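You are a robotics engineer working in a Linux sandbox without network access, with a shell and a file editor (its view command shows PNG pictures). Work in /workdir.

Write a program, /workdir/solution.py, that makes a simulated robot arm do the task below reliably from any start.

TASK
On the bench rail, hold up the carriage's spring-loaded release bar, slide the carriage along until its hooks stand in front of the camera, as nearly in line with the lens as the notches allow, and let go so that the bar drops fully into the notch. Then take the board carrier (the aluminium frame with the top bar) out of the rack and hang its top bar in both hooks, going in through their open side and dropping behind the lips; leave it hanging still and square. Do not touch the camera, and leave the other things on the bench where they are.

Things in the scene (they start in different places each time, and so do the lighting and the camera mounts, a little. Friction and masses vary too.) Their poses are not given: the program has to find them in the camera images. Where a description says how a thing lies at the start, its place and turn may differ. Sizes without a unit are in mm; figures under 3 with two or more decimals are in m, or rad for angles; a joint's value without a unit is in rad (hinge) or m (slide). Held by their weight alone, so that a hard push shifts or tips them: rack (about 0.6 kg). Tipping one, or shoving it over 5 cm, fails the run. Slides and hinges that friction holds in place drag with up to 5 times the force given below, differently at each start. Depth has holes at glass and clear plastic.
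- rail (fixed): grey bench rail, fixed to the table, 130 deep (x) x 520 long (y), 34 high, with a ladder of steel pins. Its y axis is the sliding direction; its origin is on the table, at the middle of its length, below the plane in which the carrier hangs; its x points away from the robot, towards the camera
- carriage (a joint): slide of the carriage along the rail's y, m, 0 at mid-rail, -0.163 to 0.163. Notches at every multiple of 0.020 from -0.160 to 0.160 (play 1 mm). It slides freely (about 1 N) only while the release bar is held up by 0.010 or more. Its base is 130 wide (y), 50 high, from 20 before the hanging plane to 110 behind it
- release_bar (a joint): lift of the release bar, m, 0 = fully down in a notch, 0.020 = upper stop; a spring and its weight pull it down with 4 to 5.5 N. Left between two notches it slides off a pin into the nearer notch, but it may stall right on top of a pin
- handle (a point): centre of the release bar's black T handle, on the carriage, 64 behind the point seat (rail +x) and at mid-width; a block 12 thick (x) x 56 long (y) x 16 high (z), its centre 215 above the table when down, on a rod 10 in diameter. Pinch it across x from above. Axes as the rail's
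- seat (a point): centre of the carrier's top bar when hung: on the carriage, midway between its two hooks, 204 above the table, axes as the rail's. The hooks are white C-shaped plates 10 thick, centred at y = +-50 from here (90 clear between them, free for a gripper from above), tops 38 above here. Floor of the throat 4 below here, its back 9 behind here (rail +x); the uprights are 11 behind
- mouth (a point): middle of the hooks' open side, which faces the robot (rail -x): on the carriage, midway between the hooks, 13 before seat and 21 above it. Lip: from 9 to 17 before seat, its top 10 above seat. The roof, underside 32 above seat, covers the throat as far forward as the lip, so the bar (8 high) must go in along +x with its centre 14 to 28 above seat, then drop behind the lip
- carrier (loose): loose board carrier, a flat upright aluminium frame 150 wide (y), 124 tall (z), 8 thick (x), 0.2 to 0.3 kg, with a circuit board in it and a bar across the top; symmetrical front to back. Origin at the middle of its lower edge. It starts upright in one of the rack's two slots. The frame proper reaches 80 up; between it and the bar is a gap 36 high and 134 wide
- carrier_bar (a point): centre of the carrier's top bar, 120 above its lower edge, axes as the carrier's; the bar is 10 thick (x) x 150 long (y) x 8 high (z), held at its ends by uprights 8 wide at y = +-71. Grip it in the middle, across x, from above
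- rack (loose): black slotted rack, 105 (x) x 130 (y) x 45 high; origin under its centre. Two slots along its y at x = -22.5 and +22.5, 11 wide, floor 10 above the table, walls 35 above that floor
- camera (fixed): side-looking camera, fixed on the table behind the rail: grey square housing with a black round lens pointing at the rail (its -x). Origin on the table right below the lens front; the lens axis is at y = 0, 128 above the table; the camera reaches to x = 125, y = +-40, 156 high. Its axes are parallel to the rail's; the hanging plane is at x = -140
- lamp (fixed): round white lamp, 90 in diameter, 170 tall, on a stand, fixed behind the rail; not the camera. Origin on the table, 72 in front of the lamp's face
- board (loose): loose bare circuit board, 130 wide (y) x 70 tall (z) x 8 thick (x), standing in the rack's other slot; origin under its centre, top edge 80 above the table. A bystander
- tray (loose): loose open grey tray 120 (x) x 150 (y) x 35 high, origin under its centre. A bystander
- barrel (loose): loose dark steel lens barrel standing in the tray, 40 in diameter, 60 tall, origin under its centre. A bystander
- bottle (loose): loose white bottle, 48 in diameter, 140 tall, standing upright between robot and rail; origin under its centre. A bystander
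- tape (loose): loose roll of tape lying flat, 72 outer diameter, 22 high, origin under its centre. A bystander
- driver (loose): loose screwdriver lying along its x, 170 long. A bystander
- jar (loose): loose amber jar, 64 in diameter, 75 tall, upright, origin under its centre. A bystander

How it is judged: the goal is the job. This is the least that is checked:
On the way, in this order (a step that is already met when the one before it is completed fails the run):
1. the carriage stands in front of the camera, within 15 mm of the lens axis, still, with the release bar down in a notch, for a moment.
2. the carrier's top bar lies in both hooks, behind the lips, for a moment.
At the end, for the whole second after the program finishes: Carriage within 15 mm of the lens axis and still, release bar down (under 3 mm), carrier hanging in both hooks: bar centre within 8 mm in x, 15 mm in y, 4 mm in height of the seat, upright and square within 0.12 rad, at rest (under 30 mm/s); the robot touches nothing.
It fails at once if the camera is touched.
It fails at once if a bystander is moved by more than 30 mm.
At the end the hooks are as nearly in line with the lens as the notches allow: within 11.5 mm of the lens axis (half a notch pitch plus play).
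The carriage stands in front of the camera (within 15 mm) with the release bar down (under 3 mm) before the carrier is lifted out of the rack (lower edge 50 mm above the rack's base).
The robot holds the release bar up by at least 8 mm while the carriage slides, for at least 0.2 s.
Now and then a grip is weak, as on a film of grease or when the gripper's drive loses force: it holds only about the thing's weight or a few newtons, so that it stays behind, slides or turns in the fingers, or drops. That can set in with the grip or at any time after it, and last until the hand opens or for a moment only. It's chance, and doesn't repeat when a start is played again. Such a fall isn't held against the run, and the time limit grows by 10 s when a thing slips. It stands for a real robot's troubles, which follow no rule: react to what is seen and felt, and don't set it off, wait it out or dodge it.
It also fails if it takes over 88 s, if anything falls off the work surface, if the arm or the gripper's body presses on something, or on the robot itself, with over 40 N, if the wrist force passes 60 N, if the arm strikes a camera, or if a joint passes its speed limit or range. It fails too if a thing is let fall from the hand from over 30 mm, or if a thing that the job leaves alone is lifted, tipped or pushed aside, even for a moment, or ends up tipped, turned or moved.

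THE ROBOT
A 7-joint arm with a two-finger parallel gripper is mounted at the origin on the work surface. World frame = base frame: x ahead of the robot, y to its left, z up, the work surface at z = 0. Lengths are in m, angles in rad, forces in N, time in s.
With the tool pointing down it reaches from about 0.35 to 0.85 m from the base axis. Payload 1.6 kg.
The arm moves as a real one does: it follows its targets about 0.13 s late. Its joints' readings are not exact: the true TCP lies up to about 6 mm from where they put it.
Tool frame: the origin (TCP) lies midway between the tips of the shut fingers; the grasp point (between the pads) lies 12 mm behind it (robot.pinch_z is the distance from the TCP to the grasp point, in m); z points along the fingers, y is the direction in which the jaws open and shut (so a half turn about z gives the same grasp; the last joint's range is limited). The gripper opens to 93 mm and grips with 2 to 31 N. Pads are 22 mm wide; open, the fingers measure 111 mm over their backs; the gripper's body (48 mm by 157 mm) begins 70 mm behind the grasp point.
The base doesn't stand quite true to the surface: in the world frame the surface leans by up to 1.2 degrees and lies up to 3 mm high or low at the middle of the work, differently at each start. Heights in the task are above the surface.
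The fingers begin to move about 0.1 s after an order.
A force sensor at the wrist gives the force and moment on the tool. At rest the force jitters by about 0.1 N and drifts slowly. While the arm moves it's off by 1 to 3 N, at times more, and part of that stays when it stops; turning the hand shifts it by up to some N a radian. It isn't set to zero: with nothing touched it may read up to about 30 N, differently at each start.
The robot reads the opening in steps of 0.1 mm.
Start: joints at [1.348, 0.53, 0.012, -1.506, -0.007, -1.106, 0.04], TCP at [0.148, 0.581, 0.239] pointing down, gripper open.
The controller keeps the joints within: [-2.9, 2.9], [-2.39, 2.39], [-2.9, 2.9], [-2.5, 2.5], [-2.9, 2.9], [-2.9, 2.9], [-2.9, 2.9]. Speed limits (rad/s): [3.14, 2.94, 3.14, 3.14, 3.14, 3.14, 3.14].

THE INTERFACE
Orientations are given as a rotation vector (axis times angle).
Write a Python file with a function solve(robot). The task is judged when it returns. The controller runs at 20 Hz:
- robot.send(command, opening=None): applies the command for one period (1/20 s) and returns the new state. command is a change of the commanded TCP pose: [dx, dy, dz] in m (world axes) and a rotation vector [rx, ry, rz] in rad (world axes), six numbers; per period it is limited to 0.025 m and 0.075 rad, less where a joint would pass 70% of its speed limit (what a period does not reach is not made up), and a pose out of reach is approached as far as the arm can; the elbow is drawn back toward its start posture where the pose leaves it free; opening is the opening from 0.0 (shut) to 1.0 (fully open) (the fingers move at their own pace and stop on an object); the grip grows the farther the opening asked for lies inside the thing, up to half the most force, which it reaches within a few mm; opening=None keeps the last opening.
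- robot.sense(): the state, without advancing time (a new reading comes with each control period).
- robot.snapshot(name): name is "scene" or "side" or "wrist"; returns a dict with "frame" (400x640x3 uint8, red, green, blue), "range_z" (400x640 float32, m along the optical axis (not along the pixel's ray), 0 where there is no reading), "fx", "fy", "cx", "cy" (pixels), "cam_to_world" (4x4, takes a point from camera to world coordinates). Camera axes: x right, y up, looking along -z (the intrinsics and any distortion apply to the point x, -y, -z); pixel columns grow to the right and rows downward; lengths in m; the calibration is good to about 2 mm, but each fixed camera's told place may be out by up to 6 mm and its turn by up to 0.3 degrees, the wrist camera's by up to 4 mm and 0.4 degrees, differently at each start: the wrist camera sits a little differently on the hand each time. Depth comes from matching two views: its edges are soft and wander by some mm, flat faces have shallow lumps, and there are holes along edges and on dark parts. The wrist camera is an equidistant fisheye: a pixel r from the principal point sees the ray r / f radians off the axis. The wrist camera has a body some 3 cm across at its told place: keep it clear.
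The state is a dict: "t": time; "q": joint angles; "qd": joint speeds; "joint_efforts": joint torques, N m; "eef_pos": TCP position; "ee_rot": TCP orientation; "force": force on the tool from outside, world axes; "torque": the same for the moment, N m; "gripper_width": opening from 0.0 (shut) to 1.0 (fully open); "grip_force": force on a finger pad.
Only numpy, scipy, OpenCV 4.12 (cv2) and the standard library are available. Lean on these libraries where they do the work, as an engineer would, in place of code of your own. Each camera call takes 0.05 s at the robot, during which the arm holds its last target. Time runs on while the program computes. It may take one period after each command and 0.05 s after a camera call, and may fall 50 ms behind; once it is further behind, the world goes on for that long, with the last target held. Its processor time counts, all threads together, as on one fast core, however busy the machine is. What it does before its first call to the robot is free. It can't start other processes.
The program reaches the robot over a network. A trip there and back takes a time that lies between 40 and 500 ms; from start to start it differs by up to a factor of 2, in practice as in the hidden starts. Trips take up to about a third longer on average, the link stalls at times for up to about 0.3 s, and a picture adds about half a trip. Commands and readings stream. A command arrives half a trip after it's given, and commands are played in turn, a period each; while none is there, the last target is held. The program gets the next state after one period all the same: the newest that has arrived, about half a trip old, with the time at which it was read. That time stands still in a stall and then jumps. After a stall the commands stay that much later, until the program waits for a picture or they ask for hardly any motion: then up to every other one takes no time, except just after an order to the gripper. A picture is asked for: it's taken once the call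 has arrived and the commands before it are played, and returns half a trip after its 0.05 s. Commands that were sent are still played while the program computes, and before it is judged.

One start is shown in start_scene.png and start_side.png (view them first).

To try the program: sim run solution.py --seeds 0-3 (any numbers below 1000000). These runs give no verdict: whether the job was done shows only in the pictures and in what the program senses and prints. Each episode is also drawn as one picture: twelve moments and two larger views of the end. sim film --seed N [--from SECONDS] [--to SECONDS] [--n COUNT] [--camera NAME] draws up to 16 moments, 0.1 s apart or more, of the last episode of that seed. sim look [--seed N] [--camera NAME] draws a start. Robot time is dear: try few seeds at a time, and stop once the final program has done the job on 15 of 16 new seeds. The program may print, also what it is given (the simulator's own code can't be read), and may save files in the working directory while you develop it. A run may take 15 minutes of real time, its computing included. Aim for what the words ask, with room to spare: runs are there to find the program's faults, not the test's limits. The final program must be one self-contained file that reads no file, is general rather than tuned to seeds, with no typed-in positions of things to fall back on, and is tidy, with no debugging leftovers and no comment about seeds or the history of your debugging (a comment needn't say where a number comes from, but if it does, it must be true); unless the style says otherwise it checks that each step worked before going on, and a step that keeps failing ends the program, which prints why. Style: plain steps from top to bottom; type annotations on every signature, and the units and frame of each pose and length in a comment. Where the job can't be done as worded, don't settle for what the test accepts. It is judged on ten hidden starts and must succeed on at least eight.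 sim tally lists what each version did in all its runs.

View /workdir/start_scene.png

View /workdir/start_side.png

```bash
cd /workdir; ls -la; sim --help; sim run --help; sim look --help; sim film --help; nproc; python3 -V; python3 -c "import matplotlib; print(matplotlib.__version__)"
```

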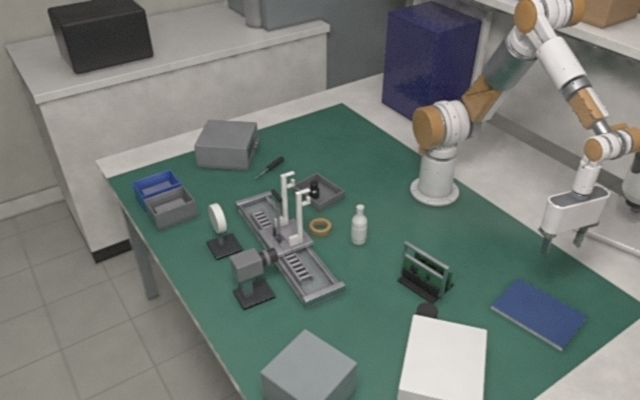

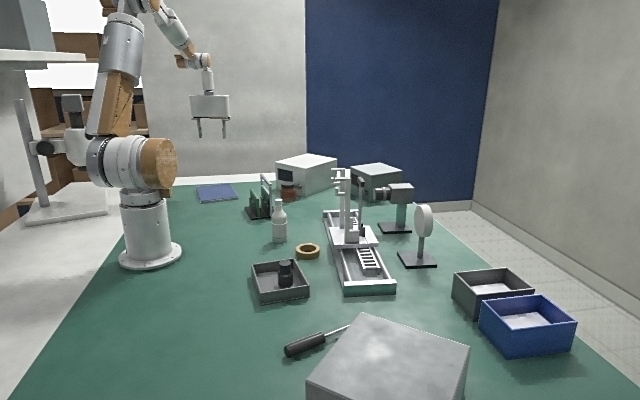

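```text
total 664
drwxr-xr-x  3 agent agent   4096 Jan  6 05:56 .
drwxr-xr-x 23 root  root    4096 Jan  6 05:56 ..
drwxr-xr-x  2 agent agent   4096 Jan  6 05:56 pics
-rw-r--r--  1 agent agent 330960 Jan  1  1970 start_scene.png
-rw-r--r--  1 agent agent 335278 Jan  1  1970 start_side.png
usage: sim [-h] {run,look,film,tally} ...

positional arguments:
  {run,look,film,tally}

options:
  -h, --help            show this help message and exit
usage: sim run [-h] [--seeds SEEDS] [--film] program

positional arguments:
  program

options:
  -h, --help     show this help message and exit
  --seeds SEEDS
  --film
usage: sim look [-h] [--seed SEED] [--camera CAMERA]

options:
  -h, --help       show this help message and exit
  --seed SEED
  --camera CAMERA
usage: sim film [-h] [--seed SEED] [--from START] [--to STOP] [--n N]
                [--camera CAMERA]

options:
  -h, --help       show this help message and exit
  --seed SEED
  --from START
  --to STOP
  --n N
  --camera CAMERA
4
Python 3.13.15
Traceback (most recent call last):
  File "<string>", line 1, in <module>
    import matplotlib; print(matplotlib.__version__)
    ^^^^^^^^^^^^^^^^^
ModuleNotFoundError: No module named 'matplotlib'
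```

```bash
cd /workdir; for s in 1 2 3 4 5 6; do sim look --seed $s; done; sim look --seed 1 --camera wrist; ls pics; python3 -c "import cv2,scipy,numpy;print(cv2.__version__,scipy.__version__,numpy.__version__)"
```

```text
picture: /workdir/pics/look_1.png
picture: /workdir/pics/look_2.png
picture: /workdir/pics/look_3.png
picture: /workdir/pics/look_4.png
picture: /workdir/pics/look_5.png
picture: /workdir/pics/look_6.png
picture: /workdir/pics/look_7.png
look_1.png
look_2.png
look_3.png
look_4.png
look_5.png
look_6.png
look_7.png
4.12.0 1.16.1 2.3.5
```

```bash
cd /workdir; python3 -c "
import cv2,numpy as np
a=[cv2.imread(f'pics/look_{i}.png') for i in range(1,8)]
print([x.shape for x in a])
cv2.imwrite('m.png',np.vstack([np.hstack(a[i:i+2]) for i in (0,2,4)]))"
```

View /workdir/m.png

View /workdir/pics/look_7.png

```text
[(400, 640, 3), (400, 640, 3), (400, 640, 3), (400, 640, 3), (400, 640, 3), (400, 640, 3), (400, 640, 3)]
```

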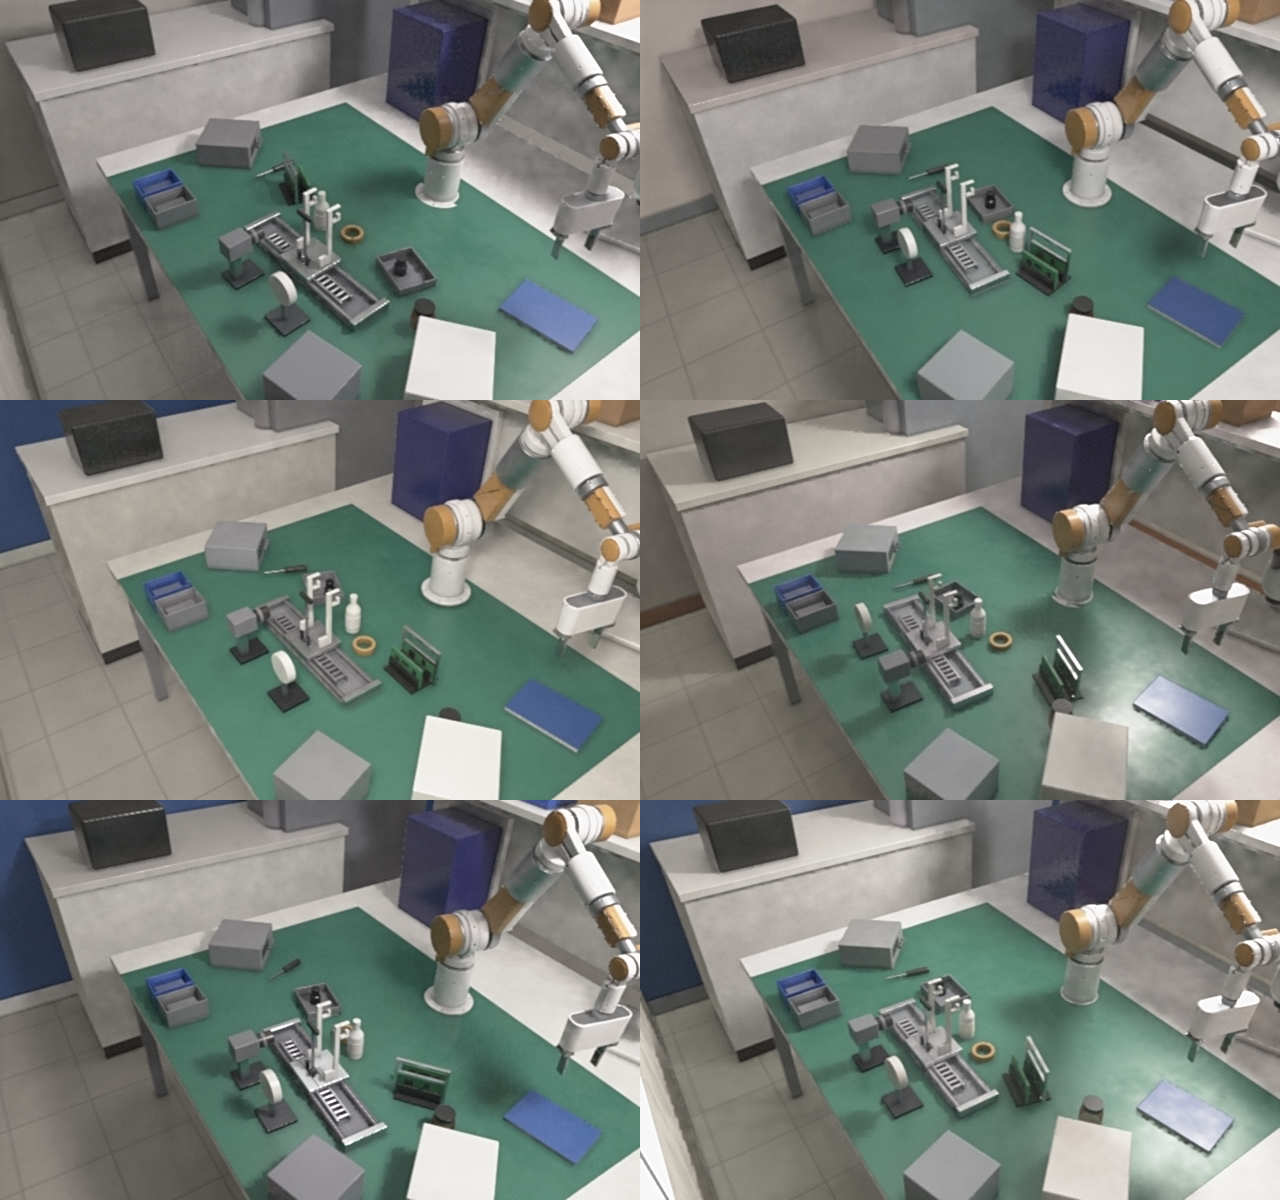

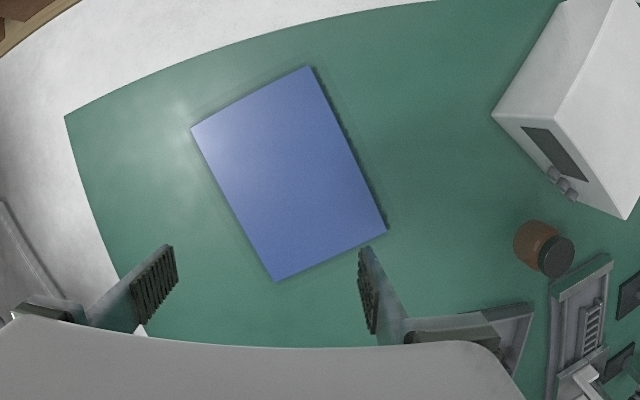

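```bash
cd /workdir; mkdir -p data; cat > probe.py <<'E'
import numpy as np, pickle, time, os
from scipy.spatial.transform import Rotation as R
def solve(robot):
    D={'snaps':[],'log':[]}
    s=robot.sense(); print(s, robot.pinch_z, [a for a in dir(robot) if not a.startswith('_')])
    def snap(n):
        t0=robot.sense()['t']; x=robot.snapshot(n); st=robot.sense(); D['snaps'].append((n,x,st)); print(n,t0,st['t'],list(x.keys()))
    for n in ('scene','side','wrist'): snap(n)
    cp=np.array(s['eef_pos']); cr=R.from_rotvec(s['ee_rot'])
    def go(p,r,T):
        nonlocal cp,cr
        n=int(T*20); p0=cp.copy(); r0=cr; dr=(r*r0.inv()).as_rotvec()
        for i in range(1,n+1):
            u=i/n; u=u*u*(3-2*u)
            pn=p0+(np.array(p)-p0)*u; rn=R.from_rotvec(dr*u)*r0
            st=robot.send(np.r_[pn-cp,(rn*cr.inv()).as_rotvec()]); cp,cr=pn,rn
            D['log'].append((st,cp.copy(),cr.as_rotvec()))
        for i in range(20):
            st=robot.send(np.zeros(6)); D['log'].append((st,cp.copy(),cr.as_rotvec()))
        print(st['t'],st['eef_pos']-cp,(R.from_rotvec(st['ee_rot'])*cr.inv()).as_rotvec(),st['q'],st['force'])
    print(cr.as_matrix())
    def down(a): # a = heading of tool y
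        y=np.array([np.cos(a),np.sin(a),0]); z=np.array([0,0,-1.]); return R.from_matrix(np.c_[np.cross(y,z),y,z])
    a0=np.arctan2(cr.as_matrix()[1,1],cr.as_matrix()[0,1]); print(a0)
    a=0 if abs(a0)<np.pi/2 else np.pi
    go([0.3,0.45,0.36],cr,1.2)
    go([0.5,0.0,0.36],down(a),2.5); snap('wrist'); snap('scene'); snap('side')
    go([0.6,0.0,0.32],down(a),1); snap('wrist')
    go([0.45,0.25,0.30],down(a),1.5); snap('wrist')
    pickle.dump(D,open(f'data/p_{time.time():.0f}_{os.getpid()}.pkl','wb'))
E
sim run probe.py --seeds 1-2; ls data
```

```text
seed 1: ran (13.61 s)
  peaks (forces smoothed over 0.04 s; joint_speed as a share of its limit): {'wrist_N': 0.71, 'joint_speed': 0.26}
  printed:
    {'t': 0.0, 'q': array([ 1.34821799,  0.52992148,  0.01188252, -1.50617616, -0.00656394,
           -1.1061252 ,  0.04039614]), 'qd': array([-0.00330056, -0.00028516,  0.00425209,  0.00335132,  0.00191304,
            0.00281976,  0.00217809]), 'joint_efforts': array([-5.27481030e-01, -3.11628499e+01, -1.43223974e+00,  8.66856236e+00,
           -4.31741932e-01,  2.96731774e-02,  2.16846091e-02]), 'eef_pos': array([0.14818419, 0.58112947, 0.23831023]), 'ee_rot': array([ 2.48063502e+00,  1.92726057e+00, -8.50339383e-04]), 'force': array([ 0.69551705, -4.69347759, -2.09536486]), 'torque': array([-0.05154478,  0.00948302, -0.04896731]), 'grip_force': 0.0, 'gripper_width': 1.0002145462347136} 0.0115 ['PlanningError', 'pinch_z', 'send', 'sense', 'snapshot']
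    scene 0.0 0.1833 ['frame', 'range_z', 'fx', 'fy', 'cx', 'cy', 'cam_to_world']
    side 0.1833 0.425 ['frame', 'range_z', 'fx', 'fy', 'cx', 'cy', 'cam_to_world']
    wrist 0.425 0.6917 ['frame', 'range_z', 'fx', 'fy', 'cx', 'cy', 'cam_to_world']
    [[ 2.47187356e-01  9.68967669e-01 -2.59540727e-04]
     [ 9.68967521e-01 -2.47187465e-01 -5.48370475e-04]
     [-5.95508476e-04 -1.15936286e-04 -9.99999816e-01]]
    -0.24977656795871708
    2.8917 [0.00018695 0.00046077 0.00017162] [ 0.00061442 -0.00017124  0.00012495] [ 1.04639308  0.34459814 -0.0353791  -1.46609231  0.01241426 -1.33110965
     -0.31099965] [ 0.5709365  -4.52323721 -2.1256386 ]
    6.3917 [0.00010737 0.00029714 0.00025968] [6.89738808e-04 3.79777440e-05 8.95471766e-05] [ 0.16724347  0.29095204 -0.16646414 -1.55168417  0.05002326 -1.30311169
     -1.57647392] [ 0.9767909  -3.97075526 -1.99182803]
    wrist 6.3917 6.675 ['frame', 'range_z', 'fx', 'fy', 'cx', 'cy', 'cam_to_world']
    scene 6.675 6.9417 ['frame', 'range_z', 'fx', 'fy', 'cx', 'cy', 'cam_to_world']
    side 6.9417 7.2083 ['frame', 'range_z', 'fx', 'fy', 'cx', 'cy', 'cam_to_world']
    9.2 [0.00014406 0.00025055 0.00032635] [ 6.34435065e-04 -1.15451300e-04 -4.57317126e-05] [ 0.06234434  0.48115373 -0.04399224 -1.36405711  0.02179996 -1.29671047
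     -1.55330777] [ 1.21584564 -3.93431161 -2.20871696]
    wrist 9.2 9.4667 ['frame', 'range_z', 'fx', 'fy', 'cx', 'cy', 'cam_to_world']
    11.9667 [0.00017208 0.00019594 0.00017186] [ 0.00059781 -0.0002556  -0.00014856] [ 5.48622984e-01  3.26756243e-01 -1.42207422e-03 -1.65457660e+00
      9.09681916e-04 -1.15973089e+00 -1.02373477e+00] [ 1.48165908 -4.36421702 -2.16457575]
    wrist 11.9667 12.2333 ['frame', 'range_z', 'fx', 'fy', 'cx', 'cy', 'cam_to_world']
seed 2: ran (14.05 s)
  peaks (forces smoothed over 0.04 s; joint_speed as a share of its limit): {'wrist_N': 0.7, 'joint_speed': 0.26}
  printed:
    {'t': 0.0, 'q': array([ 1.34821115,  0.52992173,  0.01188023, -1.50565064, -0.00658813,
           -1.10610155,  0.04040242]), 'qd': array([ 0.00234161,  0.00134161,  0.00202309, -0.00235707,  0.00160861,
            0.00048447,  0.00055755]), 'joint_efforts': array([ 6.99457906e-02, -3.17504595e+01, -1.33673069e+00,  9.46905397e+00,
           -4.15968192e-01, -9.82983734e-03, -3.83705511e-03]), 'eef_pos': array([0.14825061, 0.58137645, 0.23849198]), 'ee_rot': array([-2.48080979e+00, -1.92738169e+00,  1.66826352e-04]), 'force': array([-0.19333873, -1.73159343, -6.98560634]), 'torque': array([ 0.05159513,  0.10153484, -0.02744701]), 'grip_force': 0.0, 'gripper_width': 1.0002145462347136} 0.0115 ['PlanningError', 'pinch_z', 'send', 'sense', 'snapshot']
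    scene 0.0 0.2583 ['frame', 'range_z', 'fx', 'fy', 'cx', 'cy', 'cam_to_world']
    side 0.2583 0.5583 ['frame', 'range_z', 'fx', 'fy', 'cx', 'cy', 'cam_to_world']
    wrist 0.5583 0.85 ['frame', 'range_z', 'fx', 'fy', 'cx', 'cy', 'cam_to_world']
    [[ 2.47194577e-01  9.68965854e-01 -1.21654901e-04]
     [ 9.68965861e-01 -2.47194580e-01 -1.65250253e-05]
     [-4.60846176e-05 -1.13794550e-04 -9.99999992e-01]]
    -0.24978391090311186
    3.05 [ 7.53834858e-05  1.88846604e-04 -1.42159039e-04] [-0.00013493  0.00014503  0.00016896] [ 1.04685494  0.34449912 -0.03617405 -1.46712359  0.01272632 -1.33046637
     -0.31140939] [-0.10627852 -1.93097247 -6.85063362]
    6.5667 [3.00623684e-05 4.96489767e-05 9.34745024e-05] [1.22466513e-04 6.88036206e-05 1.21901015e-04] [ 0.16874905  0.29138477 -0.16869249 -1.55182741  0.05016776 -1.30268082
     -1.57718057] [-0.16874805 -1.45248313 -7.06510496]
    wrist 6.5667 6.8917 ['frame', 'range_z', 'fx', 'fy', 'cx', 'cy', 'cam_to_world']
    scene 6.8917 7.1917 ['frame', 'range_z', 'fx', 'fy', 'cx', 'cy', 'cam_to_world']
    side 7.1917 7.4667 ['frame', 'range_z', 'fx', 'fy', 'cx', 'cy', 'cam_to_world']
    9.475 [7.73235023e-05 1.83873726e-06 1.56046204e-04] [ 6.65785439e-05 -7.43662371e-05 -2.45151571e-05] [ 0.06315978  0.48143359 -0.04550439 -1.36427438  0.02195196 -1.29629661
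     -1.5538997 ] [ 0.00772462 -1.64605991 -7.02269828]
    wrist 9.475 9.8083 ['frame', 'range_z', 'fx', 'fy', 'cx', 'cy', 'cam_to_world']
    12.3167 [ 9.60833775e-05 -9.79135577e-05 -1.92632270e-05] [-1.74332344e-05 -2.16653751e-04 -2.00645333e-04] [ 5.48067679e-01  3.26603926e-01 -8.33161973e-04 -1.65537022e+00
      1.52368752e-04 -1.15944269e+00 -1.02337801e+00] [-0.14105974 -1.66937264 -6.86061417]
    wrist 12.3167 12.675 ['frame', 'range_z', 'fx', 'fy', 'cx', 'cy', 'cam_to_world']
seed 1 drawn, picture: /workdir/pics/film_2_1.png
seed 2 drawn, picture: /workdir/pics/film_2_2.png
2 run
p_1799215046_1239.pkl
p_1799215047_1238.pkl
```

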